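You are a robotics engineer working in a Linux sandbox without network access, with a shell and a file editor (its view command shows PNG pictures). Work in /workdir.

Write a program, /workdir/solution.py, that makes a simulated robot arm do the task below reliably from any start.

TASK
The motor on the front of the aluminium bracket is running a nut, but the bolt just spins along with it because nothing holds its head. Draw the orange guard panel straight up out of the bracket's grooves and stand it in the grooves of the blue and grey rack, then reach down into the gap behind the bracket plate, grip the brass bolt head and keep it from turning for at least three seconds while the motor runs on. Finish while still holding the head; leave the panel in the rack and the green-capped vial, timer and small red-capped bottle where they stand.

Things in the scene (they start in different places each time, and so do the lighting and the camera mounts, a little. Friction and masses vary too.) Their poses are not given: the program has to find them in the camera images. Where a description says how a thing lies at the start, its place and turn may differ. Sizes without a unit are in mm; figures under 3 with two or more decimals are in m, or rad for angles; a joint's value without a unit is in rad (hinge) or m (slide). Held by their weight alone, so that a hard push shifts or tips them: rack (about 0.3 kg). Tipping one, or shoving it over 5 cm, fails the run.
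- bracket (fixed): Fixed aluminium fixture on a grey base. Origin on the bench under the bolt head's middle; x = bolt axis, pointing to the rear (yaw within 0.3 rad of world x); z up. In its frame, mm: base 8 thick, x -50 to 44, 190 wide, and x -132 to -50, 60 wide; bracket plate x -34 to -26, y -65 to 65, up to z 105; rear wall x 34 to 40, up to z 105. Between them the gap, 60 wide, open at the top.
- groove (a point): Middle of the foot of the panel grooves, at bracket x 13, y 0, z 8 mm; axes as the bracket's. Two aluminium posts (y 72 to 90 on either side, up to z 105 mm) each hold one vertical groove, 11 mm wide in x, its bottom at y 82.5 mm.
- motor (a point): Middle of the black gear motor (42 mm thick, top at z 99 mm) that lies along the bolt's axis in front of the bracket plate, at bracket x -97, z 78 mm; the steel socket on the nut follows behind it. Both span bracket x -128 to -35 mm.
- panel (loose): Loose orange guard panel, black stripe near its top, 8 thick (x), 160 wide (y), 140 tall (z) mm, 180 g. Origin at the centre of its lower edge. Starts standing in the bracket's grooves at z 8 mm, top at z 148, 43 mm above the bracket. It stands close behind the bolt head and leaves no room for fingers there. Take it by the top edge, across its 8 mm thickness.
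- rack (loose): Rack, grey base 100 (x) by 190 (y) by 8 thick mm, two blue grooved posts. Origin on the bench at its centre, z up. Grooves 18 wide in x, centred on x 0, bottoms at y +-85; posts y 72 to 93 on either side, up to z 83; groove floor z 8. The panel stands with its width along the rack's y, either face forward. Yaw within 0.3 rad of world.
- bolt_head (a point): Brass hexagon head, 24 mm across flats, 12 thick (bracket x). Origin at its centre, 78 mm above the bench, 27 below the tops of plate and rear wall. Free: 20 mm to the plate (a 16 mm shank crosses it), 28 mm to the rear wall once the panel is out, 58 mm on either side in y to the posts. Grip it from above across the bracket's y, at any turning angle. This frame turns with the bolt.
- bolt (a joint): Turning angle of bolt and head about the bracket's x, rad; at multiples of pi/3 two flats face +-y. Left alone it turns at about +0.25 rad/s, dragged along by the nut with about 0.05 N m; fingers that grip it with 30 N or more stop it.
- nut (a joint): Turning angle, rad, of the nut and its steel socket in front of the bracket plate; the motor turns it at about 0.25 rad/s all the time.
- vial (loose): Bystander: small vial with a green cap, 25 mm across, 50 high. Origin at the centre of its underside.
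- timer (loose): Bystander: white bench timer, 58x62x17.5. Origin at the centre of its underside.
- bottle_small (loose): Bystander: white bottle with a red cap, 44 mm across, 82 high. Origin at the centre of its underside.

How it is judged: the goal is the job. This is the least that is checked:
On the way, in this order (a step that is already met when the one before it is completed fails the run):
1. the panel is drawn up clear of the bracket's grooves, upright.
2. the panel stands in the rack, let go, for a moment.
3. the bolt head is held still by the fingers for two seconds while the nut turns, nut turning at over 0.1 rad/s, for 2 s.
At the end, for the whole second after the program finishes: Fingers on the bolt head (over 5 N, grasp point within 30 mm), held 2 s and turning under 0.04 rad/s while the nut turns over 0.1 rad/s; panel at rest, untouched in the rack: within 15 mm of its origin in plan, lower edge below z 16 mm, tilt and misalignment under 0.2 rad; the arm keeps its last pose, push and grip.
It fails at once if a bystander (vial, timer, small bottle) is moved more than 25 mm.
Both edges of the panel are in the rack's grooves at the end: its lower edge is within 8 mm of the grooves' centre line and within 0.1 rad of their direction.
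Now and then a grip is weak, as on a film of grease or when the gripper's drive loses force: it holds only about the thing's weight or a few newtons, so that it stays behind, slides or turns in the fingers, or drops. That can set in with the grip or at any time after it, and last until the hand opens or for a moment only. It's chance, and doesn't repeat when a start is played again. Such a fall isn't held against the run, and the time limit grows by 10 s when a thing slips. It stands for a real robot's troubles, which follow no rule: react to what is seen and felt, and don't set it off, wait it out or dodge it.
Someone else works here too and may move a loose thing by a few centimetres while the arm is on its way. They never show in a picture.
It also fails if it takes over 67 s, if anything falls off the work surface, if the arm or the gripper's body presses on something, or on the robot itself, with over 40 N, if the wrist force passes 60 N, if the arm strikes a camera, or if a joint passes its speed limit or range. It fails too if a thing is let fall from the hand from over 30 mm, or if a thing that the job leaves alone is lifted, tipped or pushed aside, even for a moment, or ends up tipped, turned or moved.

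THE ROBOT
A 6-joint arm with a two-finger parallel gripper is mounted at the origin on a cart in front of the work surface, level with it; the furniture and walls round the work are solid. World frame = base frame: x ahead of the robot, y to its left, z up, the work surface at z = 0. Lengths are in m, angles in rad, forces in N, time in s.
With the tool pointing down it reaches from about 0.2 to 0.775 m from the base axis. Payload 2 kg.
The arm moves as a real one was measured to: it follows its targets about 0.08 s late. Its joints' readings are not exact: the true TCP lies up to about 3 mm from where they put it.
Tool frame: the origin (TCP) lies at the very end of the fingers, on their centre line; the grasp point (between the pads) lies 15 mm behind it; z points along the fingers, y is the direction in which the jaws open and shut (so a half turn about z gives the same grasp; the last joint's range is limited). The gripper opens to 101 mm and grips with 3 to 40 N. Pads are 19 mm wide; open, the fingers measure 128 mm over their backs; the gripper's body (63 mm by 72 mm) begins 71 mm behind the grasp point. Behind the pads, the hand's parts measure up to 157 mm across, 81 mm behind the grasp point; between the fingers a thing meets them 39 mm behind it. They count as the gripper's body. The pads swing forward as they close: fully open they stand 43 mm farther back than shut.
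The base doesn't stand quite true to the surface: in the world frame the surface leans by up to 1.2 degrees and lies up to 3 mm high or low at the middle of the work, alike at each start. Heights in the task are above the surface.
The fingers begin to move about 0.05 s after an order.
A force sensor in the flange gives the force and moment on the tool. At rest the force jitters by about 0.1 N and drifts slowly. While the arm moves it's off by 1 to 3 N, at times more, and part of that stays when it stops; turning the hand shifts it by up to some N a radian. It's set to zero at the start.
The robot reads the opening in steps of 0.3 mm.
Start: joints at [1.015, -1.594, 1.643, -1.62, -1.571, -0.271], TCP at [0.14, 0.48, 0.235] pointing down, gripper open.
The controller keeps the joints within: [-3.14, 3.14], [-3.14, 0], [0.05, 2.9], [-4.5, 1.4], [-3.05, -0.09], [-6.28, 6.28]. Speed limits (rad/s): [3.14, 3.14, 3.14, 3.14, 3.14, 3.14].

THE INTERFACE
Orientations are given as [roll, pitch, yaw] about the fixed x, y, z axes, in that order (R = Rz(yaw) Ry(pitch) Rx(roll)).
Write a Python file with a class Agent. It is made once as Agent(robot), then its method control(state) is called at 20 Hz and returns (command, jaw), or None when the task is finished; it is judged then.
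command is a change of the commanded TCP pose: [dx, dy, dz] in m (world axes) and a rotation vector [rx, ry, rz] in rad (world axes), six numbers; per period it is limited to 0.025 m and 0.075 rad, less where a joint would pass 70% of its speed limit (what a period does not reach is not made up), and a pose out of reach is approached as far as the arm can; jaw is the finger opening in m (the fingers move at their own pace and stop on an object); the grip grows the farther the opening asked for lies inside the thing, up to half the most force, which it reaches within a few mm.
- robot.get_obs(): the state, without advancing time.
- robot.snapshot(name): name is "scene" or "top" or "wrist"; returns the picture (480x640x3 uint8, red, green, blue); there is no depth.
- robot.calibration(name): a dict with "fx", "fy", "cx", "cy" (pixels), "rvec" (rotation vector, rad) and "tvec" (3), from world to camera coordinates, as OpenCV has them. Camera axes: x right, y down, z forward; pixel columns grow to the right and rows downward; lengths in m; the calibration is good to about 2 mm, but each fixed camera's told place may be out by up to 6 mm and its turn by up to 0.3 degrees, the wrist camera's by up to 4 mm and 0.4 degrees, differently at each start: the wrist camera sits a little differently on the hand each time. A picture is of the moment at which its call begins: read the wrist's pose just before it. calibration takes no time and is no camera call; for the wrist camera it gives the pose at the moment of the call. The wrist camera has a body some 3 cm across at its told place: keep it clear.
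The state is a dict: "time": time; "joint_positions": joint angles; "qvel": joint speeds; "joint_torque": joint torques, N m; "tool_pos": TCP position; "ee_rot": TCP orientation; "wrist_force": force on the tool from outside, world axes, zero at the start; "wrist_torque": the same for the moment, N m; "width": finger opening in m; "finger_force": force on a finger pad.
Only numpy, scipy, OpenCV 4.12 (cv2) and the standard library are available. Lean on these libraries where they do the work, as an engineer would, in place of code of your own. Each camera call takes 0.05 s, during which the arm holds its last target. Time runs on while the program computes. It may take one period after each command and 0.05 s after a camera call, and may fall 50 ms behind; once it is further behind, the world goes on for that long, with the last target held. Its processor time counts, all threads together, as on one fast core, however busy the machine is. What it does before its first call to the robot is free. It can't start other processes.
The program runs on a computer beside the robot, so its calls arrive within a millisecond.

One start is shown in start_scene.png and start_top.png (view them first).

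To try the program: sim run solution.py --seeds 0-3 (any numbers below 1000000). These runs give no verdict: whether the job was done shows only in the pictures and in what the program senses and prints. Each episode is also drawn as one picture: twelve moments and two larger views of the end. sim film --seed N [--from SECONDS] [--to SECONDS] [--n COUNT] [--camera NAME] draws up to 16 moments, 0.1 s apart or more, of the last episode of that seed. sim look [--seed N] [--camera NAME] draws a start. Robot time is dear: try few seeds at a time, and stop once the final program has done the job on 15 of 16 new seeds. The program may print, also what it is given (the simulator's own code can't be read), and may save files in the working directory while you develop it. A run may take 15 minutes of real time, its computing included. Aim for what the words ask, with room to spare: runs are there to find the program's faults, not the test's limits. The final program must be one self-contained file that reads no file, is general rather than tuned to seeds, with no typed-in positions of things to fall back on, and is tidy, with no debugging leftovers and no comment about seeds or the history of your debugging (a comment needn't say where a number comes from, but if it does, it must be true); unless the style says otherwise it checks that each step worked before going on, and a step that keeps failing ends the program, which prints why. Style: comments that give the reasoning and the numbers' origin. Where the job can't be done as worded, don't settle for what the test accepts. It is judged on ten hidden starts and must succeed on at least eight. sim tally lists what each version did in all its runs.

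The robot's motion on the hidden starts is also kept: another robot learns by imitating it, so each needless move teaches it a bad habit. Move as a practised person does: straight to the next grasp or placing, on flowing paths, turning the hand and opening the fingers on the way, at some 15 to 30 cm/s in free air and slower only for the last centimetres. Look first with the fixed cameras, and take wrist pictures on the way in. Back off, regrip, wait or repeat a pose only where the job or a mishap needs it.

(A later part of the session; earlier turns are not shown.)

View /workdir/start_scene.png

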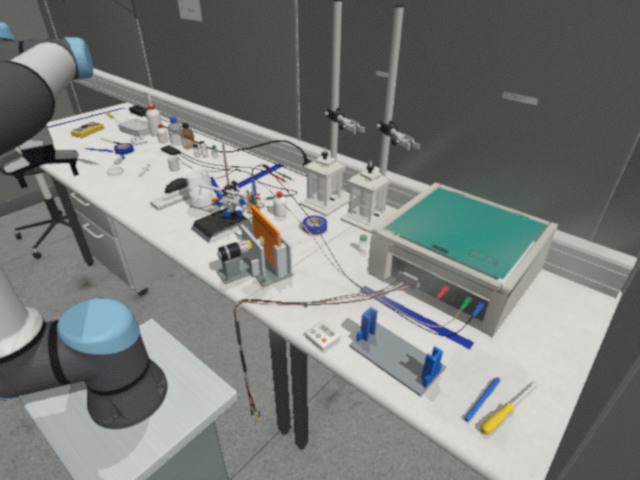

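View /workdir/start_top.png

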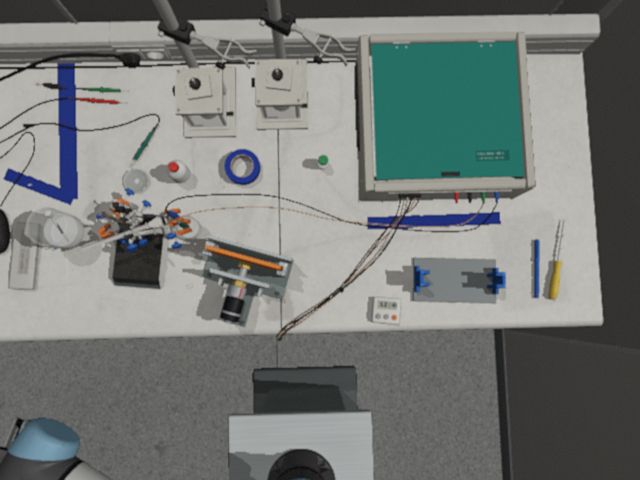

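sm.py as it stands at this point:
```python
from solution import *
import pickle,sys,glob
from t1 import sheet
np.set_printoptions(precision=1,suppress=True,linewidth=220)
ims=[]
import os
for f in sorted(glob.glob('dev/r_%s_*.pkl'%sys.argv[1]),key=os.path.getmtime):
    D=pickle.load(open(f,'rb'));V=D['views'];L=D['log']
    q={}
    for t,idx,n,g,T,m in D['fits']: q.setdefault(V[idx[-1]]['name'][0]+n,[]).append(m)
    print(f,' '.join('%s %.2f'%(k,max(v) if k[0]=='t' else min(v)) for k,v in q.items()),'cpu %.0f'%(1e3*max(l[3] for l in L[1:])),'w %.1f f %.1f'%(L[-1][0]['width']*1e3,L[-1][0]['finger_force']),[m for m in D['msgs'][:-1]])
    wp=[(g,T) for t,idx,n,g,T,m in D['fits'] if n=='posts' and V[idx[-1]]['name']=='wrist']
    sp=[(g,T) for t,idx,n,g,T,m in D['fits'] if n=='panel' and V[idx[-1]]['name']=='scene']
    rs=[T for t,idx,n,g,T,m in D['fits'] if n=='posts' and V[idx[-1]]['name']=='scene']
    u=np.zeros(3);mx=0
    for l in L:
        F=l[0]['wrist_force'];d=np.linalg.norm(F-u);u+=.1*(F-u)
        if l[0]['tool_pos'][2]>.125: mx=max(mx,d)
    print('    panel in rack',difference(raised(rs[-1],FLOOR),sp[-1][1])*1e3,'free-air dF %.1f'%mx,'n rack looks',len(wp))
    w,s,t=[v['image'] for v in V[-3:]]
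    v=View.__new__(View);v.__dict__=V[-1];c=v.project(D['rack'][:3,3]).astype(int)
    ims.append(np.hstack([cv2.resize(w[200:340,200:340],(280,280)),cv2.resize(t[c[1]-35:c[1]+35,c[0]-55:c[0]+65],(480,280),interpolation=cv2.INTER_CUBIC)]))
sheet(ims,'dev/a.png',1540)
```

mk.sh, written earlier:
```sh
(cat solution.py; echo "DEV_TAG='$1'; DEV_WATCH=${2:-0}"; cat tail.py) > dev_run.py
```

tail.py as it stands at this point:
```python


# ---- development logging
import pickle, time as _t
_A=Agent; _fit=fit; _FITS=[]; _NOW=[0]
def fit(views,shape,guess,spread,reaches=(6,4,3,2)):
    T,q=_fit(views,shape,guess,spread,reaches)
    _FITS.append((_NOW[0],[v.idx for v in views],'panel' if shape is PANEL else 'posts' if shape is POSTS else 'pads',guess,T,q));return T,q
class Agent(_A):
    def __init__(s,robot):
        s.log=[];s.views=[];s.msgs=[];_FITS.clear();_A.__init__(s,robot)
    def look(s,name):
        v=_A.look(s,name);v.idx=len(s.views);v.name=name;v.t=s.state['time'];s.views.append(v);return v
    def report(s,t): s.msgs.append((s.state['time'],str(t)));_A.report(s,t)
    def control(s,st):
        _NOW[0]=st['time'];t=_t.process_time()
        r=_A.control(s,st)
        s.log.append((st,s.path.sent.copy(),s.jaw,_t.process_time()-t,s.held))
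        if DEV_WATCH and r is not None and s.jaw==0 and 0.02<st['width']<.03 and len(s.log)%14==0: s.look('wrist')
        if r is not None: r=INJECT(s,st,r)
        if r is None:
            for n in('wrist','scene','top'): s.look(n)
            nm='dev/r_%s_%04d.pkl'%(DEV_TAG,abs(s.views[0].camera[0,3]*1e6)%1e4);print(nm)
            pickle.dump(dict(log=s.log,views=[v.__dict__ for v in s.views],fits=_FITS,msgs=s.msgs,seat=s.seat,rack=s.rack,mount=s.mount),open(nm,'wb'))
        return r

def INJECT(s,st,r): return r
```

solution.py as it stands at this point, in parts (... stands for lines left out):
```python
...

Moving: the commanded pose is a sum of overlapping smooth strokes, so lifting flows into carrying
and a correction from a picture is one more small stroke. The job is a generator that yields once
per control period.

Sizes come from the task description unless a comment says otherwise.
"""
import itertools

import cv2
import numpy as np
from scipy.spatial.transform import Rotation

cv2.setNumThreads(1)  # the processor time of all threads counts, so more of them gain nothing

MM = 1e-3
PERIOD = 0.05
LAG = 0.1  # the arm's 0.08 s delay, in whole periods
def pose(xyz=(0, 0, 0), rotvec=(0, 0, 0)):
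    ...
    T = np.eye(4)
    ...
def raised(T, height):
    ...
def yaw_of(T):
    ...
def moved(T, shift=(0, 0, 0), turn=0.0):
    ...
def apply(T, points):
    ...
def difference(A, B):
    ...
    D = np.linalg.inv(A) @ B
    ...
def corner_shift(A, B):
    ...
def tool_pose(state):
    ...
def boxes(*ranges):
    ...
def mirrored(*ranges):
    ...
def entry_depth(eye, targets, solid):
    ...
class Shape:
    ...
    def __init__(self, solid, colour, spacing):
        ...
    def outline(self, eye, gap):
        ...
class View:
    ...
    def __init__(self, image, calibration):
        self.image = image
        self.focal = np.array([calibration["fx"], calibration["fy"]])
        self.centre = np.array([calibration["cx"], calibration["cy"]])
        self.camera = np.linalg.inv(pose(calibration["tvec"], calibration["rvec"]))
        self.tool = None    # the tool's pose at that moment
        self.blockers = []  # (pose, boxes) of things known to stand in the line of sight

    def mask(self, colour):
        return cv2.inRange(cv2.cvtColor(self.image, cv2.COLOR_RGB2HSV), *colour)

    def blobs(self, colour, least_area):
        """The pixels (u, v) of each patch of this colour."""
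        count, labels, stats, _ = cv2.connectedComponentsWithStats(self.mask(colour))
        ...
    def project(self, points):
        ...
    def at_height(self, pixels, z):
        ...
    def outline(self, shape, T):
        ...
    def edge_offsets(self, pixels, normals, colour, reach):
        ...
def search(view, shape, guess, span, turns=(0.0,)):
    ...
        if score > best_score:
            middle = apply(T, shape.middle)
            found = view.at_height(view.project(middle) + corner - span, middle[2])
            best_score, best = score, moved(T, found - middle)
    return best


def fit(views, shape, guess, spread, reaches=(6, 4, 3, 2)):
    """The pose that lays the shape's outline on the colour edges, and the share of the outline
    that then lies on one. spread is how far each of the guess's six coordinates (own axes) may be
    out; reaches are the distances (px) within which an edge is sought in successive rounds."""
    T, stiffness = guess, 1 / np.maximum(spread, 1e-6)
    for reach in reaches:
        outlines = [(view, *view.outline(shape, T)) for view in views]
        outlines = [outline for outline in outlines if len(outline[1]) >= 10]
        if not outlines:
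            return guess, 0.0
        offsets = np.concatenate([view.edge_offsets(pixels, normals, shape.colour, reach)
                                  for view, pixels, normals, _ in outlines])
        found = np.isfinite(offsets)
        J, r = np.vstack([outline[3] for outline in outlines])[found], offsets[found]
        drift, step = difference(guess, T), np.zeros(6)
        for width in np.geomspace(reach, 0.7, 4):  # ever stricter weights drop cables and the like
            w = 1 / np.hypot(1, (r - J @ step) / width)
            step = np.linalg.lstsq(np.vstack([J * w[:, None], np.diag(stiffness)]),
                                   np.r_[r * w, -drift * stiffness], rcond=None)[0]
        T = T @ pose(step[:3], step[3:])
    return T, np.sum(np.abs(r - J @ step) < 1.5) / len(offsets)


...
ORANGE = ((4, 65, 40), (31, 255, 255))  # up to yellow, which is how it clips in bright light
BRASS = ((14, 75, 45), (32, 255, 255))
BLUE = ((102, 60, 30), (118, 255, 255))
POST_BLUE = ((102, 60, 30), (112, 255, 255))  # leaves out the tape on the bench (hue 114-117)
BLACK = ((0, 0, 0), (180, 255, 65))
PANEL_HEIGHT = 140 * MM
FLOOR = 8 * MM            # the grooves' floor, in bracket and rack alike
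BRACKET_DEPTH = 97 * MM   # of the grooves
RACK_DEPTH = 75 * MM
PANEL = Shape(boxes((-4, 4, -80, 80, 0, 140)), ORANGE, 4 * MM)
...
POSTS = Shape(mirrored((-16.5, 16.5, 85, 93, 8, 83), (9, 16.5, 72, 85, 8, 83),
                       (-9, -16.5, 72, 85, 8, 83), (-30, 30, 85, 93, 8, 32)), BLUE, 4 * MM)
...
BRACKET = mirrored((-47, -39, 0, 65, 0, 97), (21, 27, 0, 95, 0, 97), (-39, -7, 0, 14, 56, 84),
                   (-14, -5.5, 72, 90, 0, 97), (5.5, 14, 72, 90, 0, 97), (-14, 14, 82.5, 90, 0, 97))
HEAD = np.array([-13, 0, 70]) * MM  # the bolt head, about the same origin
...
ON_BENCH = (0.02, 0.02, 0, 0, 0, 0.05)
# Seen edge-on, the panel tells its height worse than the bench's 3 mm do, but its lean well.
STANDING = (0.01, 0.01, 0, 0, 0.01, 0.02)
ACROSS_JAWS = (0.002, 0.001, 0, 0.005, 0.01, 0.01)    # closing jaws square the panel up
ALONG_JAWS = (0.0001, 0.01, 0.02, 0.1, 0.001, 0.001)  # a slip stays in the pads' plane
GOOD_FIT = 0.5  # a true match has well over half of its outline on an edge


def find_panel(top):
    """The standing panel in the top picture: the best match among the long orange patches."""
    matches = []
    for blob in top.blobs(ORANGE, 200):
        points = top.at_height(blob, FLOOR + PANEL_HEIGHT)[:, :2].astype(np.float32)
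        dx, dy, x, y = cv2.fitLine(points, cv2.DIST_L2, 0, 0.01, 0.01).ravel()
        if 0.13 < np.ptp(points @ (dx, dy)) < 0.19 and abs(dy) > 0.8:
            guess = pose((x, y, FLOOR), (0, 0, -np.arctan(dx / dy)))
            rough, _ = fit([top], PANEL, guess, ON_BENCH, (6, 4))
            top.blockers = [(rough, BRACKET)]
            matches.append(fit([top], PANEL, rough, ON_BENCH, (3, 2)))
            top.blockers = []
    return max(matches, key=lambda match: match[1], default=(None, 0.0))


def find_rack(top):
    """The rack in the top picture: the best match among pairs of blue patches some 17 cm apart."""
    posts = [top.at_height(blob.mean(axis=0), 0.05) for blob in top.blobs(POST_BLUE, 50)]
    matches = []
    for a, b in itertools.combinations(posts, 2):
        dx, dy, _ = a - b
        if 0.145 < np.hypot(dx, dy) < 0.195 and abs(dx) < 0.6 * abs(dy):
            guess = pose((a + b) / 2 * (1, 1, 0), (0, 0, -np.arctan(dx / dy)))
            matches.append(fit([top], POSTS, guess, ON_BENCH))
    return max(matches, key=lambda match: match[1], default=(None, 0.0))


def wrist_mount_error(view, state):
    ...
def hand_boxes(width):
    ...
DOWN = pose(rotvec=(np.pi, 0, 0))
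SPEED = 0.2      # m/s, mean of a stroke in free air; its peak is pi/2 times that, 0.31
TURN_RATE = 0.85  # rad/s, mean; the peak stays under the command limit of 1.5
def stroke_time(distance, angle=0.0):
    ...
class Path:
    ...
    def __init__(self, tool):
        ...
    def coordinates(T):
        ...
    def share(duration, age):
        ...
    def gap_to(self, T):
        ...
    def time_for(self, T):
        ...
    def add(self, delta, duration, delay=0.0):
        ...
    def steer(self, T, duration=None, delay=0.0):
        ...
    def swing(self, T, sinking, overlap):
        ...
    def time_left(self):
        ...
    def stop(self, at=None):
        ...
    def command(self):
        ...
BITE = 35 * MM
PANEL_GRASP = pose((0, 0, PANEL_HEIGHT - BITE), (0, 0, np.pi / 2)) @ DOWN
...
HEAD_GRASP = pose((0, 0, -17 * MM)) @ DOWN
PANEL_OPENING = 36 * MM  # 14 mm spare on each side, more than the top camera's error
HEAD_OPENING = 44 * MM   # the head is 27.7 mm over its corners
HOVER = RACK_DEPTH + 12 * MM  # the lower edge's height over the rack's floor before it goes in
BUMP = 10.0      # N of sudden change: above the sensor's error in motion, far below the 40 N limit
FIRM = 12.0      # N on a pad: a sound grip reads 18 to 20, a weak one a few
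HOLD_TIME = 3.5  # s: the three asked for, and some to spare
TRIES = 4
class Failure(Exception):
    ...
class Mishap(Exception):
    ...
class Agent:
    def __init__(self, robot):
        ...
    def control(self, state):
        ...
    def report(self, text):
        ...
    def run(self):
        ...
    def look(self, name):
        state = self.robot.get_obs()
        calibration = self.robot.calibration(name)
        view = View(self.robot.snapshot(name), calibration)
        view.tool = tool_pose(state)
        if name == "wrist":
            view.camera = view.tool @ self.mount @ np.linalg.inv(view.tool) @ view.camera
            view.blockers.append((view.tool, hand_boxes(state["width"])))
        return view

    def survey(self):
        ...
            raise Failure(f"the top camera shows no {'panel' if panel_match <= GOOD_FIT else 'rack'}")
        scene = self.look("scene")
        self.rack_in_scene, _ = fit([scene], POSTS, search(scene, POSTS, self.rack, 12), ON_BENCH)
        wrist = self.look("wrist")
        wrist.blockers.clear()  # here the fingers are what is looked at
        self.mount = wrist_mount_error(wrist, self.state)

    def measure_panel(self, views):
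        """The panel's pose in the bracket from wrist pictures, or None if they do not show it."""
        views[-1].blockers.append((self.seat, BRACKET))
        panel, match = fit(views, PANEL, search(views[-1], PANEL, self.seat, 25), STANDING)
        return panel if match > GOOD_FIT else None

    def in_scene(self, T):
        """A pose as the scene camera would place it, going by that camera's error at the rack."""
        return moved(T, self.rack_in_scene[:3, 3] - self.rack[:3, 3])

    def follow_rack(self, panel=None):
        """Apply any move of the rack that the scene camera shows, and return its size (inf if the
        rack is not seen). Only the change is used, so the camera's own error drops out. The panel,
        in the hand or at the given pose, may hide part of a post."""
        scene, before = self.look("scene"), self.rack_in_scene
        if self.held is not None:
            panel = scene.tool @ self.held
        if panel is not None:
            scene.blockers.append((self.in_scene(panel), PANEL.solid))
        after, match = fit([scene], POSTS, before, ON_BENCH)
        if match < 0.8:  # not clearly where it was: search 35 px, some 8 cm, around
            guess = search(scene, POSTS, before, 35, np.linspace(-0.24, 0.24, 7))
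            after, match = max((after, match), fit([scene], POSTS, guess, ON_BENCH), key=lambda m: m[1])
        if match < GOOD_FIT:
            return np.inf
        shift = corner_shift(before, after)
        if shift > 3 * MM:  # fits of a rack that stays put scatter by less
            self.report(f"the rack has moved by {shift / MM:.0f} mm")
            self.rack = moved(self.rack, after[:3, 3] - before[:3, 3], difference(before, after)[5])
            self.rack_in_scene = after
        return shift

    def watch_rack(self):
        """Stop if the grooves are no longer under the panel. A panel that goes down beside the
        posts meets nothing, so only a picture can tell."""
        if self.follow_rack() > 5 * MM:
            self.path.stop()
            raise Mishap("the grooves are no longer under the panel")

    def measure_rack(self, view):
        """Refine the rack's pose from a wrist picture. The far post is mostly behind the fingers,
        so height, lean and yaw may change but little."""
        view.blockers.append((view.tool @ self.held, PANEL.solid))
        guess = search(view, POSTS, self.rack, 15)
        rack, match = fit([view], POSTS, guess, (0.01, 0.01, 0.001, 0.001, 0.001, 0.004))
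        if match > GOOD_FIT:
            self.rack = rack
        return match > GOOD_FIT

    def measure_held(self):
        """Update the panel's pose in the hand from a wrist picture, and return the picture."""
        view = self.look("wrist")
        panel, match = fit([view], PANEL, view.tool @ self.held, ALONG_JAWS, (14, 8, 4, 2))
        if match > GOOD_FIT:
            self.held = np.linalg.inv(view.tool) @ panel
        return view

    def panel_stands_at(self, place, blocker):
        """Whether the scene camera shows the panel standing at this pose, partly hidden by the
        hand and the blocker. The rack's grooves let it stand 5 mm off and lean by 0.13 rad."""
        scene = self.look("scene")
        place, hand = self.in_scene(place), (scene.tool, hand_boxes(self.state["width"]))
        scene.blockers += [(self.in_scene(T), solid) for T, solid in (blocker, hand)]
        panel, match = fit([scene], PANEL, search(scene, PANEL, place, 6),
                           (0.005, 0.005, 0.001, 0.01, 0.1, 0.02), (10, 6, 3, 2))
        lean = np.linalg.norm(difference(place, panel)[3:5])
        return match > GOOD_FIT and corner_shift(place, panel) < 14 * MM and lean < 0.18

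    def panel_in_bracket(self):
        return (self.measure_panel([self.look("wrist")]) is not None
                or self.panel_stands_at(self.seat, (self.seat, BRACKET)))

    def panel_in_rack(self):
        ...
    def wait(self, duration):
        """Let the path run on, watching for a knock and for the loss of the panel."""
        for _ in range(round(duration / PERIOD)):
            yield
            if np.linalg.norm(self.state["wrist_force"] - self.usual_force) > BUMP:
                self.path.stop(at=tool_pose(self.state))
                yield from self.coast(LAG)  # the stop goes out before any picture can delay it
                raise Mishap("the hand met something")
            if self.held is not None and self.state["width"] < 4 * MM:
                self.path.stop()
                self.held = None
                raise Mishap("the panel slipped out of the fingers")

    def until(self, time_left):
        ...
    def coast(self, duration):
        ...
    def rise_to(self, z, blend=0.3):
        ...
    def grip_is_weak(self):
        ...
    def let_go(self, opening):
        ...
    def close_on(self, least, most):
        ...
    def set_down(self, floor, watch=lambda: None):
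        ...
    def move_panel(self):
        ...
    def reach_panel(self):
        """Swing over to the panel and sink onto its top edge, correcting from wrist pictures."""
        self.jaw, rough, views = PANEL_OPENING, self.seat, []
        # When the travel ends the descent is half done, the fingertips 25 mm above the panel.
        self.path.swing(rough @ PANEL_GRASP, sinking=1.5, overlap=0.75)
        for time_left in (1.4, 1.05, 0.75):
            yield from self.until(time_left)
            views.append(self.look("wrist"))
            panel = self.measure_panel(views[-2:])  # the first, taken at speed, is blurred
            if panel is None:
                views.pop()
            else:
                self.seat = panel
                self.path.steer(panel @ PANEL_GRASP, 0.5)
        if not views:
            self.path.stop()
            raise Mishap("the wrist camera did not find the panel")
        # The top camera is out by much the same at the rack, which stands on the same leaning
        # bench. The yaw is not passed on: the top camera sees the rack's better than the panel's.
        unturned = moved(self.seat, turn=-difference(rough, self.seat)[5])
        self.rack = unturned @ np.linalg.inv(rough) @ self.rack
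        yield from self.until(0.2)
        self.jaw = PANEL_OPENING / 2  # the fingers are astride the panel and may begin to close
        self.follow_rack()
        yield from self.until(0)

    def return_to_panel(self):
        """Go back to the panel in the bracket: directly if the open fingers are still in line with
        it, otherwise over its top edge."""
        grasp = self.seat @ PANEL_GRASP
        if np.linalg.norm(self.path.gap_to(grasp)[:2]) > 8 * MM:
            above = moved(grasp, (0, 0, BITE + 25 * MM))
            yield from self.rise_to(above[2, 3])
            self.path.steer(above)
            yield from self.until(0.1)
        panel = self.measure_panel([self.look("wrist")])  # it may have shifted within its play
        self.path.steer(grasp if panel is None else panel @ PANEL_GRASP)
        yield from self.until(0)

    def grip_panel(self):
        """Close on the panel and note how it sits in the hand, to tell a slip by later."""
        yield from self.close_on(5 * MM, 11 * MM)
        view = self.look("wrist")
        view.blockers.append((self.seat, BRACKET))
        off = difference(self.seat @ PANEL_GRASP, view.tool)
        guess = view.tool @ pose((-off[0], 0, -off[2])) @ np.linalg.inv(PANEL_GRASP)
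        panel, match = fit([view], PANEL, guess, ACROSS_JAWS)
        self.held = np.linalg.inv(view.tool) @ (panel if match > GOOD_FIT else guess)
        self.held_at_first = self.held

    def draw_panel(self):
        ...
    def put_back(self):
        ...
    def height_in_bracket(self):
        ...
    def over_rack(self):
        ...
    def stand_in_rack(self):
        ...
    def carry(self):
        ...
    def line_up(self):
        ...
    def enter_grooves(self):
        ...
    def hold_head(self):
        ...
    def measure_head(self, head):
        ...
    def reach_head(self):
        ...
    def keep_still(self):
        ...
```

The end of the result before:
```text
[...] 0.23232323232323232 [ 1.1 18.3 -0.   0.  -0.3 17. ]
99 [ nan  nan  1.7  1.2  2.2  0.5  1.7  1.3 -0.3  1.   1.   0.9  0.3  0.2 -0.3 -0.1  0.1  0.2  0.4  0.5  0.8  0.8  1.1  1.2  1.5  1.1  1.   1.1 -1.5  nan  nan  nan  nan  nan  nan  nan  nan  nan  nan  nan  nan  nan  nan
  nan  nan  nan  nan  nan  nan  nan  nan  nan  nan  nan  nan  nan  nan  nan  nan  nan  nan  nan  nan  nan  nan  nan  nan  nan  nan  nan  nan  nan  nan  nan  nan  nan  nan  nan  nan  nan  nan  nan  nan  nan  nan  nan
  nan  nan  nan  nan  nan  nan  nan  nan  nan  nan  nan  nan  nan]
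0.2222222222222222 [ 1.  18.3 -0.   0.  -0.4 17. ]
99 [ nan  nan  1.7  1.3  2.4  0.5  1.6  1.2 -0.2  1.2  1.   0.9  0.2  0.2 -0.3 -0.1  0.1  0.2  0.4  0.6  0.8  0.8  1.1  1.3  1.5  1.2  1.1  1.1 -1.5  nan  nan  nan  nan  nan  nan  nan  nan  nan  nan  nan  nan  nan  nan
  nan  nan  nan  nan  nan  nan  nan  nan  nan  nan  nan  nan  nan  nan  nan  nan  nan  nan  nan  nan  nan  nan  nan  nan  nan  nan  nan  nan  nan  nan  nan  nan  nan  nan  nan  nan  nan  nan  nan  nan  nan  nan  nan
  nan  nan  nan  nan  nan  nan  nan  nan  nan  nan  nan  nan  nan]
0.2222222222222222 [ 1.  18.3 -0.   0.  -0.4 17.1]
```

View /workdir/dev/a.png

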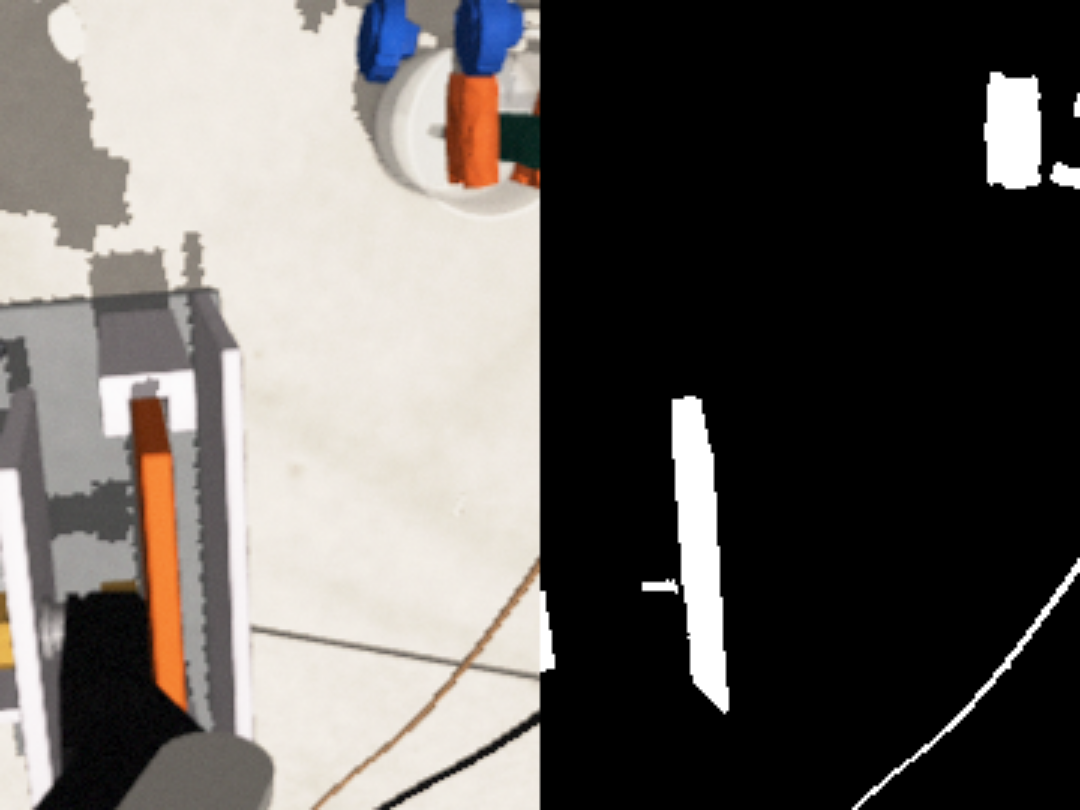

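```bash
cd /workdir; cat > ed.py <<'E'
s=open('solution.py').read()
def rep(a,b):
    global s
    assert s.count(a)==1,a
    s=s.replace(a,b)
def block(a,b,new):
    global s
    i=s.index(a);j=s.index(b,i);s=s[:i]+new+s[j:]
block('    def measure_panel','    def in_scene','''    def measure_panel(self, guess):
        """The panel's pose in the bracket from a wrist picture, or None if it does not show it."""
        view = self.look("wrist")
        view.blockers.append((guess, BRACKET))
        panel, match = fit_in_bracket(view, search(view, PANEL, guess, 25), STANDING)
        return panel if match > GOOD_FIT else None

''')
rep('''        view.blockers.append((guess, BRACKET))
        panel, match = fit_in_bracket(view, search(view, PANEL, guess, 25), STANDING)
''','''        guess = search(view.behind(guess, BRACKET), PANEL, guess, 25)
        panel, match = fit_in_bracket(view, guess, STANDING)
''')
rep('''    def mask(self, colour):''','''    def behind(self, T, solid):
        """The same view, knowing that these boxes at pose T hide what lies behind them."""
        view = copy.copy(self)
        view.blockers = self.blockers + [(T, solid)]
        return view

    def mask(self, colour):''')
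rep("import itertools\n","import copy\nimport itertools\n")
rep('''def find_panel(top):''','''def fit_in_bracket(view, guess, spread):
    """Fit the panel twice, since what the bracket hides of it depends on where the two stand."""
    rough, _ = fit(view.behind(guess, BRACKET), PANEL, guess, spread, (6, 4))
    return fit(view.behind(rough, BRACKET), PANEL, rough, spread, (4, 3, 2))


def find_panel(top):''')
block("            rough, _ = fit([top], PANEL","    return max(matches","            matches.append(fit_in_bracket(top, guess, ON_BENCH))\n")
block("def fit(views","        found = np.isfinite",'''def fit(view, shape, guess, spread, reaches=(6, 4, 3, 2)):
    """The pose that lays the shape's outline on the colour edges, and the share of the outline
    that then lies on one. spread is how far each of the guess's six coordinates (own axes) may be
    out; reaches are the distances (px) within which an edge is sought in successive rounds."""
    T, stiffness = guess, 1 / np.maximum(spread, 1e-6)
    for reach in reaches:
        pixels, normals, jacobian = view.outline(shape, T)
        if len(pixels) < 10:
            return guess, 0.0
        offsets = view.edge_offsets(pixels, normals, shape.colour, reach)
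''')
rep("J, r = np.vstack([outline[3] for outline in outlines])[found], offsets[found]","J, r = jacobian[found], offsets[found]")
import re
s=re.sub(r'fit\(\[(\w+)\],',r'fit(\1,',s)
rep("self.measure_panel([self.look(\"wrist\")]) is not None\n                or self","self.measure_panel(self.seat) is not None\n                or self")
rep("self.measure_panel([self.look(\"wrist\")])","self.measure_panel(self.seat)")
block("        self.jaw, rough, views = ","            self.path.stop()\n            raise Mishap(\"the wrist",'''        self.jaw, rough = PANEL_OPENING, self.seat
        # When the travel ends the descent is half done, the fingertips 25 mm above the panel.
        self.path.swing(rough @ PANEL_GRASP, sinking=1.5, overlap=0.75)
        for time_left in (1.05, 0.7):  # earlier pictures are blurred by the speed
            yield from self.until(time_left)
            panel = self.measure_panel(rough)
            if panel is not None:
                self.seat = panel
                self.path.steer(panel @ PANEL_GRASP, 0.45)
        if self.seat is rough:
''')
rep('''            scene.blockers.append((self.in_scene(panel), PANEL.solid))''','''            scene = scene.behind(self.in_scene(panel), PANEL.solid)''')
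rep('''        view.blockers.append((view.tool @ self.held, PANEL.solid))''','''        view = view.behind(view.tool @ self.held, PANEL.solid)''')
rep('''        view = self.look("wrist")
        view.blockers.append((self.seat, BRACKET))
''','''        view = self.look("wrist").behind(self.seat, BRACKET)
''')
rep('''            view.blockers.append((view.tool, hand_boxes(state["width"])))
''','''            view = view.behind(view.tool, hand_boxes(state["width"]))
''')
rep('''        place, hand = self.in_scene(place), (scene.tool, hand_boxes(self.state["width"]))
        scene.blockers += [(self.in_scene(T), solid) for T, solid in (blocker, hand)]
''','''        for T, solid in (blocker, (scene.tool, hand_boxes(self.state["width"]))):
            scene = scene.behind(self.in_scene(T), solid)
        place = self.in_scene(place)
''')
rep('''        panel = self.measure_panel(self.seat)  # it may have shifted within its play
        self.path.steer(grasp if panel is None else panel @ PANEL_GRASP)
''','''        panel = self.measure_panel(self.seat)  # it may have shifted within its play
        if panel is not None:
            self.seat = panel
        self.path.steer(self.seat @ PANEL_GRASP)
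''')
open('solution.py','w').write(s)
t=open('tail.py').read()
t=t.replace("[v.idx for v in views]","[views.idx]")
open('tail.py','w').write(t)
E
python3 ed.py; cat > t8.py <<'E'
from solution import *
import pickle,glob
np.set_printoptions(precision=1,suppress=True,linewidth=220)
rows=[]
for f in sorted(glob.glob('dev/r_[abcde]_*.pkl')):
    E=pickle.load(open(f,'rb'));V=[]
    for d in E['views']: v=View.__new__(View);v.__dict__=d;v.blockers=v.blockers[:1] if v.name=='wrist' else [];V.append(v)
    rough,q=find_panel(V[0])
    W=[x for x in E['fits'] if x[2]=='panel' and V[x[1][-1]].name=='wrist'][:4];ref=W[3][4];o=[]
    for x in W[1:3]:
        a=Agent.__new__(Agent);a.look=lambda n:V[x[1][-1]];T=a.measure_panel(rough)
        if T is None: o+=[np.nan]*4;continue
        d=difference(ref,T)*1e3;o+=[d[0]+d[4]*.12,d[1],d[4],d[5]]
    print(f,np.array(o),difference(ref,rough)[:2]*1e3)
E
python3 t8.py
```

```text
dev/r_a_6343.pkl [ 0.2 -0.8  0.8  5.9  0.3 -0.   1.1  1.5] [0.8 8.5]
dev/r_a_6620.pkl [ 0.2  5.4 -4.1  5.3  0.5  0.1 -0.1  1.1] [7.  3.8]
dev/r_b_1063.pkl [ 0.4  4.1 -6.2 -1.5  0.5  0.3  2.6  0.7] [ 3.1 -0.4]
dev/r_b_2962.pkl [ -0.2   4.6 -18.3  -0.3  -0.5   0.3  -0.6   1.1] [4.9 3.6]
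dev/r_b_3272.pkl [-0.   5.  -7.4  0.7  0.3  0.3  0.9 -0.3] [1.6 1.8]
dev/r_b_7624.pkl [ 0.1  1.9 -2.7 -0.8  0.1 -0.   3.1 -0.2] [3.2 3.5]
dev/r_b_8150.pkl [0.4 0.6 0.7 1.6 0.6 0.2 2.7 1.7] [ 3.6 -3.7]
dev/r_b_8493.pkl [-0.1  5.2 -6.4 -5.3  0.1  0.2 -0.4 -1.9] [-3.5  1.8]
dev/r_c_2962.pkl [ -0.2   4.6 -18.3  -0.3  -0.5   0.3  -0.6   1.1] [4.9 3.6]
dev/r_c_8150.pkl [0.4 0.6 0.7 1.6 0.6 0.2 2.7 1.7] [ 3.6 -3.7]
dev/r_d_0238.pkl [ 0.3  2.6 -7.5  2.5  0.5  0.1  2.9  4. ] [-0.4 -0.8]
dev/r_d_0275.pkl [ 0.   2.  -1.1 -2.4  0.5 -0.2  1.6  1.2] [ 0.9 -1. ]
dev/r_d_2047.pkl [-1.1 -0.3 -6.3  2.2 -1.3 -0.6 -5.4  1.7] [ 0.8 -1.8]
dev/r_d_2676.pkl [ 0.5  0.9  0.5 -1.   0.8  0.1  2.8  1. ] [2.8 7.6]
dev/r_d_3848.pkl [ -1.4   1.9 -25.2  -0.1  -2.1   0.2 -10.2  -0.7] [-7. -2.]
dev/r_d_5928.pkl [ 0.1  1.6 -3.6  0.6  0.4  0.1  1.5  0.1] [2.1 3.8]
dev/r_d_6790.pkl [ 0.1  2.5 -9.8 -1.6  0.1  0.1  3.9  2. ] [5.3 3.1]
dev/r_d_7897.pkl [ 0.1  2.2 -4.9  2.2  0.3  0.1 -2.1 -1.4] [3.3 7.6]
dev/r_e_1771.pkl [ 0.1  0.9 -7.9  0.1 -0.4  0.2 -1.8 -2.4] [-0.2 -2.8]
dev/r_e_3591.pkl [-0.4  0.6 -3.  -0.4 -0.2  0.2 -1.2  3. ] [-1.6 -1.7]
dev/r_e_3817.pkl [ -0.    1.5 -16.7   1.3  -0.3   0.2   0.2   0.9] [0.3 2.6]
dev/r_e_4063.pkl [-0.1  0.3 -3.5  0.3 -0.4  0.2  0.8  1.4] [-1.2 -1.3]
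dev/r_e_4401.pkl [-0.5  2.1 -2.6 -1.4 -0.4  0.4 -0.2 -0.3] [1.9 3.9]
dev/r_e_7670.pkl [  0.1   4.3 -19.3   3.2  -0.4   0.3  -2.6   0.2] [-0.9  8.6]
dev/r_e_8372.pkl [-0.3 -0.  -1.3 -0.6 -0.3  0.1 -0.5 -1. ] [ 4.5 -2.1]
dev/r_e_8778.pkl [-0.5  0.9 -2.  -3.2 -0.2  0.4 -1.8 -0.6] [ 7.6 -0.4]
```

```bash
cd /workdir; sh mk.sh f 0; for s in 203 206; do sim run dev_run.py --seeds $s| grep -v drawn; done
cat >> dev_run.py <<'E'
_S={}
def INJECT(s,st,r):
    # test only: lose the panel high in the lift, and again while entering the rack
    p=st['tool_pos']
    def pulse(k,n,j):
        _S[k]=_S.get(k,0)+1;return r[0],j
    if s.held is not None and p[2]>.18 and _S.get('a',0)<2: return pulse('a',2,.012)
    if s.held is not None and p[1]<-.15 and p[2]<.185 and _S.get('b',0)<3: return pulse('b',3,.012)
    return r
E
sim run dev_run.py --seeds 15 | grep -v drawn; python3 sm.py f; sed -n '/^class Agent/,$p' solution.py; awk 'length>104' solution.py
```

View /workdir/dev/a.png

```text
seed 203: ran (19.95 s)
  peaks (forces smoothed over 0.04 s; joint_speed as a share of its limit): {'wrist_N': 10.48, 'joint_speed': 0.54}; upsets: ['rack was moved 23 mm at 7.7 s']
  printed:
     7.85 s  the rack has moved by 23 mm
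     7.85 s  the grooves are no longer under the panel; lifting it to line up again
    18.40 s  done: the panel stands in the rack and the bolt head is held
    dev/r_f_7670.pkl
1 run
seed 206: ran (19.75 s)
  peaks (forces smoothed over 0.04 s; joint_speed as a share of its limit): {'wrist_N': 6.33, 'joint_speed': 0.6}; upsets: ['rack was moved 22 mm at 7.4 s']
  printed:
     7.65 s  the rack has moved by 22 mm
     7.65 s  the grooves are no longer under the panel; lifting it to line up again
    18.20 s  done: the panel stands in the rack and the bolt head is held
    dev/r_f_4063.pkl
1 run
seed 15: ran (20.45 s)
  peaks (forces smoothed over 0.04 s; joint_speed as a share of its limit): {'wrist_N': 18.56, 'joint_speed': 0.49}
  printed:
     5.20 s  the panel is slipping in the fingers
    11.10 s  the panel slipped out of the fingers
    11.40 s  the rack has moved by 8 mm
    18.90 s  done: the panel stands in the rack and the bolt head is held
    dev/r_f_6430.pkl
1 run
dev/r_f_7670.pkl tpanel 0.99 tposts 0.90 sposts 0.63 wpads 0.49 wpanel 0.56 wposts 0.80 spanel 0.97 cpu 47 w 23.6 f 17.2 [(7.85, 'the rack has moved by 23 mm'), (7.85, 'the grooves are no longer under the panel; lifting it to line up again')]
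    panel in rack [  0.6   2.2  -0.3 -11.4   0.2   1. ] free-air dF 2.8 n rack looks 3
dev/r_f_4063.pkl tpanel 0.99 tposts 0.90 sposts 0.92 wpads 0.49 wpanel 0.81 wposts 0.84 spanel 0.96 cpu 43 w 23.9 f 17.7 [(7.65, 'the rack has moved by 22 mm'), (7.65, 'the grooves are no longer under the panel; lifting it to line up again')]
    panel in rack [ 0.3  0.4 -0.4  1.5 -5.7 -5.5] free-air dF 3.4 n rack looks 3
dev/r_f_6430.pkl tpanel 0.90 tposts 0.88 sposts 0.89 wpads 0.49 wpanel 0.00 wposts 0.85 spanel 0.01 cpu 52 w 26.1 f 18.9 [(5.2, 'the panel is slipping in the fingers'), (11.1, 'the panel slipped out of the fingers'), (11.4, 'the rack has moved by 8 mm')]
    panel in rack [   5.8    0.6   -0.2  -12.2 -134.1   -6.7] free-air dF 23.5 n rack looks 1
class Agent:
    def __init__(self, robot):
        self.robot = robot
        self.state = robot.get_obs()
        self.path = Path(tool_pose(self.state))
        self.jaw = self.state["width"]
        self.usual_force = np.zeros(3)  # the force sensor's slowly wandering reading in free air
        self.mount = np.eye(4)          # correction of the wrist camera's told pose
        self.seat = None                # the panel's pose in the bracket
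        self.rack = None
        self.rack_in_scene = None       # the rack as the scene camera, with its own error, places it
        self.held = None                # the panel's pose in the tool frame while it is gripped
        self.held_at_first = None
        self.job = self.run()

    def control(self, state):
        self.state = state
        try:
            next(self.job)
        except StopIteration:
            return None
        except Failure as failure:
            self.report(f"giving up: {failure}")
            return None
        # Turning the hand shifts the reading by up to 10 N, so the zero follows within about 0.5 s.
        self.usual_force += 0.1 * (state["wrist_force"] - self.usual_force)
        return self.path.command(), self.jaw

    def report(self, text):
        print(f"{self.state['time']:5.2f} s  {text}")

    def run(self):
        self.survey()
        yield from self.move_panel()
        yield from self.hold_head()
        if not self.panel_in_rack():
            raise Failure("the bolt head is held, but the panel is no longer seen in the rack")
        self.report("done: the panel stands in the rack and the bolt head is held")

    # ------------------------------------------------------------ looking

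    def look(self, name):
        state = self.robot.get_obs()
        calibration = self.robot.calibration(name)
        view = View(self.robot.snapshot(name), calibration)
        view.tool = tool_pose(state)
        if name == "wrist":
            view.camera = view.tool @ self.mount @ np.linalg.inv(view.tool) @ view.camera
            view = view.behind(view.tool, hand_boxes(state["width"]))
        return view

    def survey(self):
        """Find panel and rack with the fixed cameras and true up the wrist camera."""
        for _ in range(TRIES):
            top = self.look("top")
            (self.seat, panel_match), (self.rack, rack_match) = find_panel(top), find_rack(top)
            if min(panel_match, rack_match) > GOOD_FIT:
                break
        else:
            raise Failure(f"the top camera shows no {'panel' if panel_match <= GOOD_FIT else 'rack'}")
        scene = self.look("scene")
        self.rack_in_scene, _ = fit(scene, POSTS, search(scene, POSTS, self.rack, 12), ON_BENCH)
        wrist = self.look("wrist")
        wrist.blockers.clear()  # here the fingers are what is looked at
        self.mount = wrist_mount_error(wrist, self.state)

    def measure_panel(self, guess):
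        """The panel's pose in the bracket from a wrist picture, or None if it does not show it."""
        view = self.look("wrist")
        guess = search(view.behind(guess, BRACKET), PANEL, guess, 25)
        panel, match = fit_in_bracket(view, guess, STANDING)
        return panel if match > GOOD_FIT else None

    def in_scene(self, T):
        """A pose as the scene camera would place it, going by that camera's error at the rack."""
        return moved(T, self.rack_in_scene[:3, 3] - self.rack[:3, 3])

    def follow_rack(self, panel=None):
        """Apply any move of the rack that the scene camera shows, and return its size (inf if the
        rack is not seen). Only the change is used, so the camera's own error drops out. The panel,
        in the hand or at the given pose, may hide part of a post."""
        scene, before = self.look("scene"), self.rack_in_scene
        if self.held is not None:
            panel = scene.tool @ self.held
        if panel is not None:
            scene = scene.behind(self.in_scene(panel), PANEL.solid)
        after, match = fit(scene, POSTS, before, ON_BENCH)
        if match < 0.8:  # not clearly where it was: search 35 px, some 8 cm, around
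            guess = search(scene, POSTS, before, 35, np.linspace(-0.24, 0.24, 7))
            after, match = max((after, match), fit(scene, POSTS, guess, ON_BENCH), key=lambda m: m[1])
        if match < GOOD_FIT:
            return np.inf
        shift = corner_shift(before, after)
        if shift > 3 * MM:  # fits of a rack that stays put scatter by less
            self.report(f"the rack has moved by {shift / MM:.0f} mm")
            self.rack = moved(self.rack, after[:3, 3] - before[:3, 3], difference(before, after)[5])
            self.rack_in_scene = after
        return shift

    def watch_rack(self):
        """Stop if the grooves are no longer under the panel. A panel that goes down beside the
        posts meets nothing, so only a picture can tell."""
        if self.follow_rack() > 5 * MM:
            self.path.stop()
            raise Mishap("the grooves are no longer under the panel")

    def measure_rack(self, view):
        """Refine the rack's pose from a wrist picture. The far post is mostly behind the fingers,
        so height, lean and yaw may change but little."""
        view = view.behind(view.tool @ self.held, PANEL.solid)
        guess = search(view, POSTS, self.rack, 15)
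        rack, match = fit(view, POSTS, guess, (0.01, 0.01, 0.001, 0.001, 0.001, 0.004))
        if match > GOOD_FIT:
            self.rack = rack
        return match > GOOD_FIT

    def measure_held(self):
        """Update the panel's pose in the hand from a wrist picture, and return the picture."""
        view = self.look("wrist")
        panel, match = fit(view, PANEL, view.tool @ self.held, ALONG_JAWS, (14, 8, 4, 2))
        if match > GOOD_FIT:
            self.held = np.linalg.inv(view.tool) @ panel
        return view

    def panel_stands_at(self, place, blocker):
        """Whether the scene camera shows the panel standing at this pose, partly hidden by the
        hand and the blocker. The rack's grooves let it stand 5 mm off and lean by 0.13 rad."""
        scene = self.look("scene")
        for T, solid in (blocker, (scene.tool, hand_boxes(self.state["width"]))):
            scene = scene.behind(self.in_scene(T), solid)
        place = self.in_scene(place)
        panel, match = fit(scene, PANEL, search(scene, PANEL, place, 6),
                           (0.005, 0.005, 0.001, 0.01, 0.1, 0.02), (10, 6, 3, 2))
        lean = np.linalg.norm(difference(place, panel)[3:5])
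        return match > GOOD_FIT and corner_shift(place, panel) < 14 * MM and lean < 0.18

    def panel_in_bracket(self):
        return (self.measure_panel(self.seat) is not None
                or self.panel_stands_at(self.seat, (self.seat, BRACKET)))

    def panel_in_rack(self):
        self.follow_rack(panel=raised(self.rack, FLOOR))
        return self.panel_stands_at(raised(self.rack, FLOOR), (self.rack, POSTS.solid))

    # ------------------------------------------------------------ small moves

    def wait(self, duration):
        """Let the path run on, watching for a knock and for the loss of the panel."""
        for _ in range(round(duration / PERIOD)):
            yield
            if np.linalg.norm(self.state["wrist_force"] - self.usual_force) > BUMP:
                self.path.stop(at=tool_pose(self.state))
                yield from self.coast(LAG)  # the stop goes out before any picture can delay it
                raise Mishap("the hand met something")
            if self.held is not None and self.state["width"] < 4 * MM:
                self.path.stop()
                self.held = None
                raise Mishap("the panel slipped out of the fingers")

    def until(self, time_left):
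        """Wait until the path has this long to go."""
        yield from self.wait(self.path.time_left() - time_left)

    def coast(self, duration):
        """Let the path run on unguarded, for moves that relieve a contact."""
        for _ in range(round(duration / PERIOD)):
            yield

    def rise_to(self, z, blend=0.3):
        """Go straight up to height z, leaving this share of the time to the next move as well."""
        if z > self.path.now[2]:
            duration = stroke_time(z - self.path.now[2])
            self.path.add((0, 0, z - self.path.now[2], 0, 0, 0), duration)
            yield from self.coast((1 - blend) * duration)

    def grip_is_weak(self):
        return self.state["finger_force"] < FIRM

    def let_go(self, opening):
        """Open the fingers; the arm may move on once they are nearly there."""
        self.jaw, self.held = opening, None
        for _ in range(20):
            yield
            if self.state["width"] > opening - 10 * MM:
                return
        raise Failure("the fingers do not open")

    def close_on(self, least, most):
        """Close with full force on a thing that cannot give way sideways. The hand gives way
        instead, along the jaws, until both pads press alike."""
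        self.jaw, zero, calm = 0.0, self.state["wrist_force"], 0
        for _ in range(20):
            yield
            axis = tool_pose(self.state)[:3, 1]
            push = (self.state["wrist_force"] - zero) @ axis
            if abs(push) > 3:  # small steps: the arm is stiff and answers late
                self.path.add(np.r_[axis * np.clip(0.03 * MM * push, -MM, MM), 0, 0, 0], PERIOD)
            calm = calm + 1 if not self.grip_is_weak() and abs(push) < 5 else 0
            if calm >= 2:
                break
        if not least < self.state["width"] < most:
            raise Mishap(f"the fingers closed to {self.state['width'] / MM:.0f} mm")
        if self.grip_is_weak():
            raise Mishap("the grip is weak")

    def set_down(self, floor, watch=lambda: None):
        """Lower the held panel until it bears on the floor of the grooves at this pose, calling
        watch halfway down and once there. Pictures give the height to some 5 mm, so the floor is
        felt for, at 1.6 cm/s, from 7 mm above it."""
        near = raised(floor, 7 * MM) @ np.linalg.inv(self.held)
        duration = 1.3 * self.path.time_for(near)
        self.path.steer(near, duration)
        yield from self.until(duration / 2)
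        watch()
        yield from self.until(PERIOD)
        zero = self.usual_force[2]
        for _ in range(16):
            self.path.add(np.r_[-floor[:3, 2] * 0.8 * MM, 0, 0, 0], PERIOD)
            yield
            if self.state["wrist_force"][2] - zero > 3:  # more than the panel's 1.8 N of weight
                break
        self.path.stop(at=tool_pose(self.state))
        yield
        watch()

    # ------------------------------------------------------------ the panel

    def move_panel(self):
        """A Mishap gets here only when the panel is supported or lost, so the hand may open."""
        for attempt in range(TRIES):
            try:
                yield from self.reach_panel() if attempt == 0 else self.return_to_panel()
                yield from self.grip_panel()
                yield from self.draw_panel()
                yield from self.stand_in_rack()
                return
            except Mishap as mishap:
                self.report(mishap)
            yield from self.let_go(PANEL_OPENING)
            for _ in range(TRIES):
                if self.panel_in_bracket():
                    break
                if self.panel_in_rack():
                    return
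                yield from self.coast(0.2)  # it may still be falling or rocking
            else:
                raise Failure("the panel stands in neither bracket nor rack; lying, it is too wide "
                              "for the fingers")
        raise Failure("the panel could not be drawn out")

    def reach_panel(self):
        """Swing over to the panel and sink onto its top edge, correcting from wrist pictures."""
        self.jaw, rough = PANEL_OPENING, self.seat
        # When the travel ends the descent is half done, the fingertips 25 mm above the panel.
        self.path.swing(rough @ PANEL_GRASP, sinking=1.5, overlap=0.75)
        for time_left in (1.05, 0.7):  # earlier pictures are blurred by the speed
            yield from self.until(time_left)
            panel = self.measure_panel(rough)
            if panel is not None:
                self.seat = panel
                self.path.steer(panel @ PANEL_GRASP, 0.45)
        if self.seat is rough:
            self.path.stop()
            raise Mishap("the wrist camera did not find the panel")
        # The top camera is out by much the same at the rack, which stands on the same leaning
        # bench. The yaw is not passed on: the top camera sees the rack's better than the panel's.
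        unturned = moved(self.seat, turn=-difference(rough, self.seat)[5])
        self.rack = unturned @ np.linalg.inv(rough) @ self.rack
        yield from self.until(0.2)
        self.jaw = PANEL_OPENING / 2  # the fingers are astride the panel and may begin to close
        self.follow_rack()
        yield from self.until(0)

    def return_to_panel(self):
        """Go back to the panel in the bracket: directly if the open fingers are still in line with
        it, otherwise over its top edge."""
        grasp = self.seat @ PANEL_GRASP
        if np.linalg.norm(self.path.gap_to(grasp)[:2]) > 8 * MM:
            above = moved(grasp, (0, 0, BITE + 25 * MM))
            yield from self.rise_to(above[2, 3])
            self.path.steer(above)
            yield from self.until(0.1)
        panel = self.measure_panel(self.seat)  # it may have shifted within its play
        if panel is not None:
            self.seat = panel
        self.path.steer(self.seat @ PANEL_GRASP)
        yield from self.until(0)

    def grip_panel(self):
        """Close on the panel and note how it sits in the hand, to tell a slip by later."""
        yield from self.close_on(5 * MM, 11 * MM)
        view = self.look("wrist").behind(self.seat, BRACKET)
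        off = difference(self.seat @ PANEL_GRASP, view.tool)
        guess = view.tool @ pose((-off[0], 0, -off[2])) @ np.linalg.inv(PANEL_GRASP)
        panel, match = fit(view, PANEL, guess, ACROSS_JAWS)
        self.held = np.linalg.inv(view.tool) @ (panel if match > GOOD_FIT else guess)
        self.held_at_first = self.held

    def draw_panel(self):
        """Draw the panel up along the grooves, to 28 mm above the bracket. A grip that gives way
        is renewed here, where the grooves can still take the panel back."""
        self.path.add(np.r_[self.seat[:3, 2] * (BRACKET_DEPTH + 28 * MM), 0, 0, 0], 1.1)
        try:
            for period in range(1, 18):  # by then the lower edge is commanded 12 mm over the posts
                yield from self.wait(PERIOD)
                if period in (7, 14):  # the hand has risen about 20 and 75 mm
                    self.measure_held()
                if self.grip_is_weak() or corner_shift(self.held_at_first, self.held) > 5 * MM:
                    raise Mishap("the panel is slipping in the fingers")
        except Mishap:
            self.path.stop()
            if self.held is not None:
                yield from self.put_back()
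            raise

    def put_back(self):
        """Lower the panel to the bracket's floor, unless it has more or less stayed there."""
        yield from self.coast(LAG)  # the arm comes to rest
        try:
            if self.height_in_bracket() > 8 * MM:
                yield from self.set_down(self.seat)
        except Mishap:
            if self.held is not None and self.height_in_bracket() > 20 * MM:
                raise Failure("the panel is stuck above the bracket's floor")

    def height_in_bracket(self):
        view = self.measure_held()
        return difference(self.seat, view.tool @ self.held)[2]

    def over_rack(self):
        """The tool pose that holds the panel just above the rack's grooves."""
        return raised(self.rack, FLOOR + HOVER) @ np.linalg.inv(self.held)

    def stand_in_rack(self):
        for _ in range(TRIES):
            try:
                if np.linalg.norm(self.path.gap_to(self.over_rack())[:2]) > 0.06:
                    yield from self.carry()
                yield from self.line_up()
                yield from self.enter_grooves()
                yield from self.set_down(raised(self.rack, FLOOR), self.watch_rack)
                break
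            except Mishap as mishap:
                if self.held is None:
                    raise
                self.report(f"{mishap}; lifting it to line up again")
                self.measure_held()
                yield from self.rise_to(max(self.over_rack()[2, 3], self.path.now[2] + 5 * MM), blend=0)
        else:
            raise Failure("the panel does not go into the rack's grooves")
        yield from self.let_go(HEAD_OPENING)
        if not self.panel_in_rack():
            raise Mishap("the panel is not seen standing in the rack")

    def carry(self):
        """Carry the panel over, sinking only at the end, when it is past the bracket. There is no
        place to regrip on the way, so a slip is tracked and the hand sinks that much less."""
        self.path.swing(self.over_rack(), sinking=0.8, overlap=0.7)
        for left in range(round(self.path.time_left() / PERIOD), 4, -1):  # in periods
            yield from self.wait(PERIOD)
            if left == 13:
                self.follow_rack()
            elif left == 20 or (self.grip_is_weak() and left % 4 == 0):
                self.measure_held()
            else:
                continue
            goal = self.over_rack()
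            self.path.steer(goal, max((left - 4) * PERIOD, self.path.time_for(goal)))
        yield from self.until(0.2)

    def line_up(self):
        """Make sure that the panel is over the grooves, which leave 5 mm on every side. A small
        correction is over before the panel has sunk to the posts; a larger one is seen through."""
        for _ in range(2 * TRIES):
            self.follow_rack()
            seen = self.measure_rack(self.measure_held())
            gap = self.path.gap_to(self.over_rack())
            if seen and np.linalg.norm(gap[:2]) + 80 * MM * np.linalg.norm(gap[3:]) < 7 * MM:
                self.path.steer(self.over_rack(), 0.25)
                return
            self.path.steer(self.over_rack())
            yield from self.until(0)
        raise Failure("the panel could not be lined up with the rack")

    def enter_grooves(self):
        """Sink past the tops of the posts at 3 cm/s, looking just above and just below them: the
        rack may be moved at any moment, and the arm is too stiff to meet a post any faster."""
        for period in range(1, 12):  # from 12 mm above the tops to some 5 mm below
            self.path.add(np.r_[-self.rack[:3, 2] * 1.5 * MM, 0, 0, 0], PERIOD)
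            yield from self.wait(PERIOD)
            if period in (6, 11):
                self.watch_rack()

    # ------------------------------------------------------------ the bolt

    def hold_head(self):
        on_head, widths = False, (22 * MM, 30 * MM)
        for _ in range(TRIES):
            try:
                if not on_head:
                    yield from self.reach_head()
                yield from self.close_on(*widths)
                yield from self.keep_still()
                return
            except Mishap as mishap:
                self.report(mishap)
            on_head = widths[0] < self.state["width"] < widths[1]  # then only the grip needs renewing
            yield from self.let_go(HEAD_OPENING)
        raise Failure("the bolt head could not be held still")

    def measure_head(self, head):
        """The head's pose corrected by the middle of its brass patch in a wrist picture: a hexagon
        is symmetric about its centre at any angle. None if no such patch is near."""
        view = self.look("wrist")
        shifts = [view.at_height(blob.mean(axis=0), head[2, 3]) - head[:3, 3]
                  for blob in view.blobs(BRASS, 300)]
        shift = min(shifts, key=np.linalg.norm, default=None)
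        return moved(head, shift) if shift is not None and np.linalg.norm(shift) < 10 * MM else None

    def reach_head(self):
        """Rise off the panel, swing back with a quarter turn and sink into the bracket's gap. The
        turn puts the camera at the rear, from where it sees the whole head."""
        self.jaw, head, seen = HEAD_OPENING, self.seat @ pose(HEAD), False
        yield from self.rise_to(self.rack[2, 3] + FLOOR + PANEL_HEIGHT + 25 * MM)
        # When the travel ends the fingertips are still some 25 mm above the bracket.
        self.path.swing(head @ HEAD_GRASP, sinking=1.5, overlap=0.6)
        for time_left in (1.1, 0.8):
            yield from self.until(time_left)
            measured = self.measure_head(head)
            if measured is not None:
                head, seen = measured, True
                self.path.steer(head @ HEAD_GRASP, 0.4)
        if not seen:  # the seat places the head to within the panel's play, and the grip checks it
            self.report("no clear view of the bolt head: going by the panel's seat")
        yield from self.until(0)

    def keep_still(self):
        """Hold until the head has stood still for HOLD_TIME. A turning hexagon changes the opening
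        between 24 and 27.7 mm, so a steady opening under a firm grip shows that it stands. Settling
        towards its flats only restarts the count; prying the fingers apart calls for a new grip."""
        since, width = self.state["time"], self.state["width"]
        while self.state["time"] < since + HOLD_TIME:
            yield
            change = self.state["width"] - width  # one step of the reading, 0.3 mm, means nothing
            if self.grip_is_weak() or change > 0.45 * MM:
                raise Mishap("the grip on the bolt head gave way")
            if change < -0.45 * MM:
                since, width = self.state["time"], self.state["width"]
        _, score, _, corner = cv2.minMaxLoc(cv2.matchTemplate(mask[v0:v1, u0:u1], template, cv2.TM_CCORR))
```

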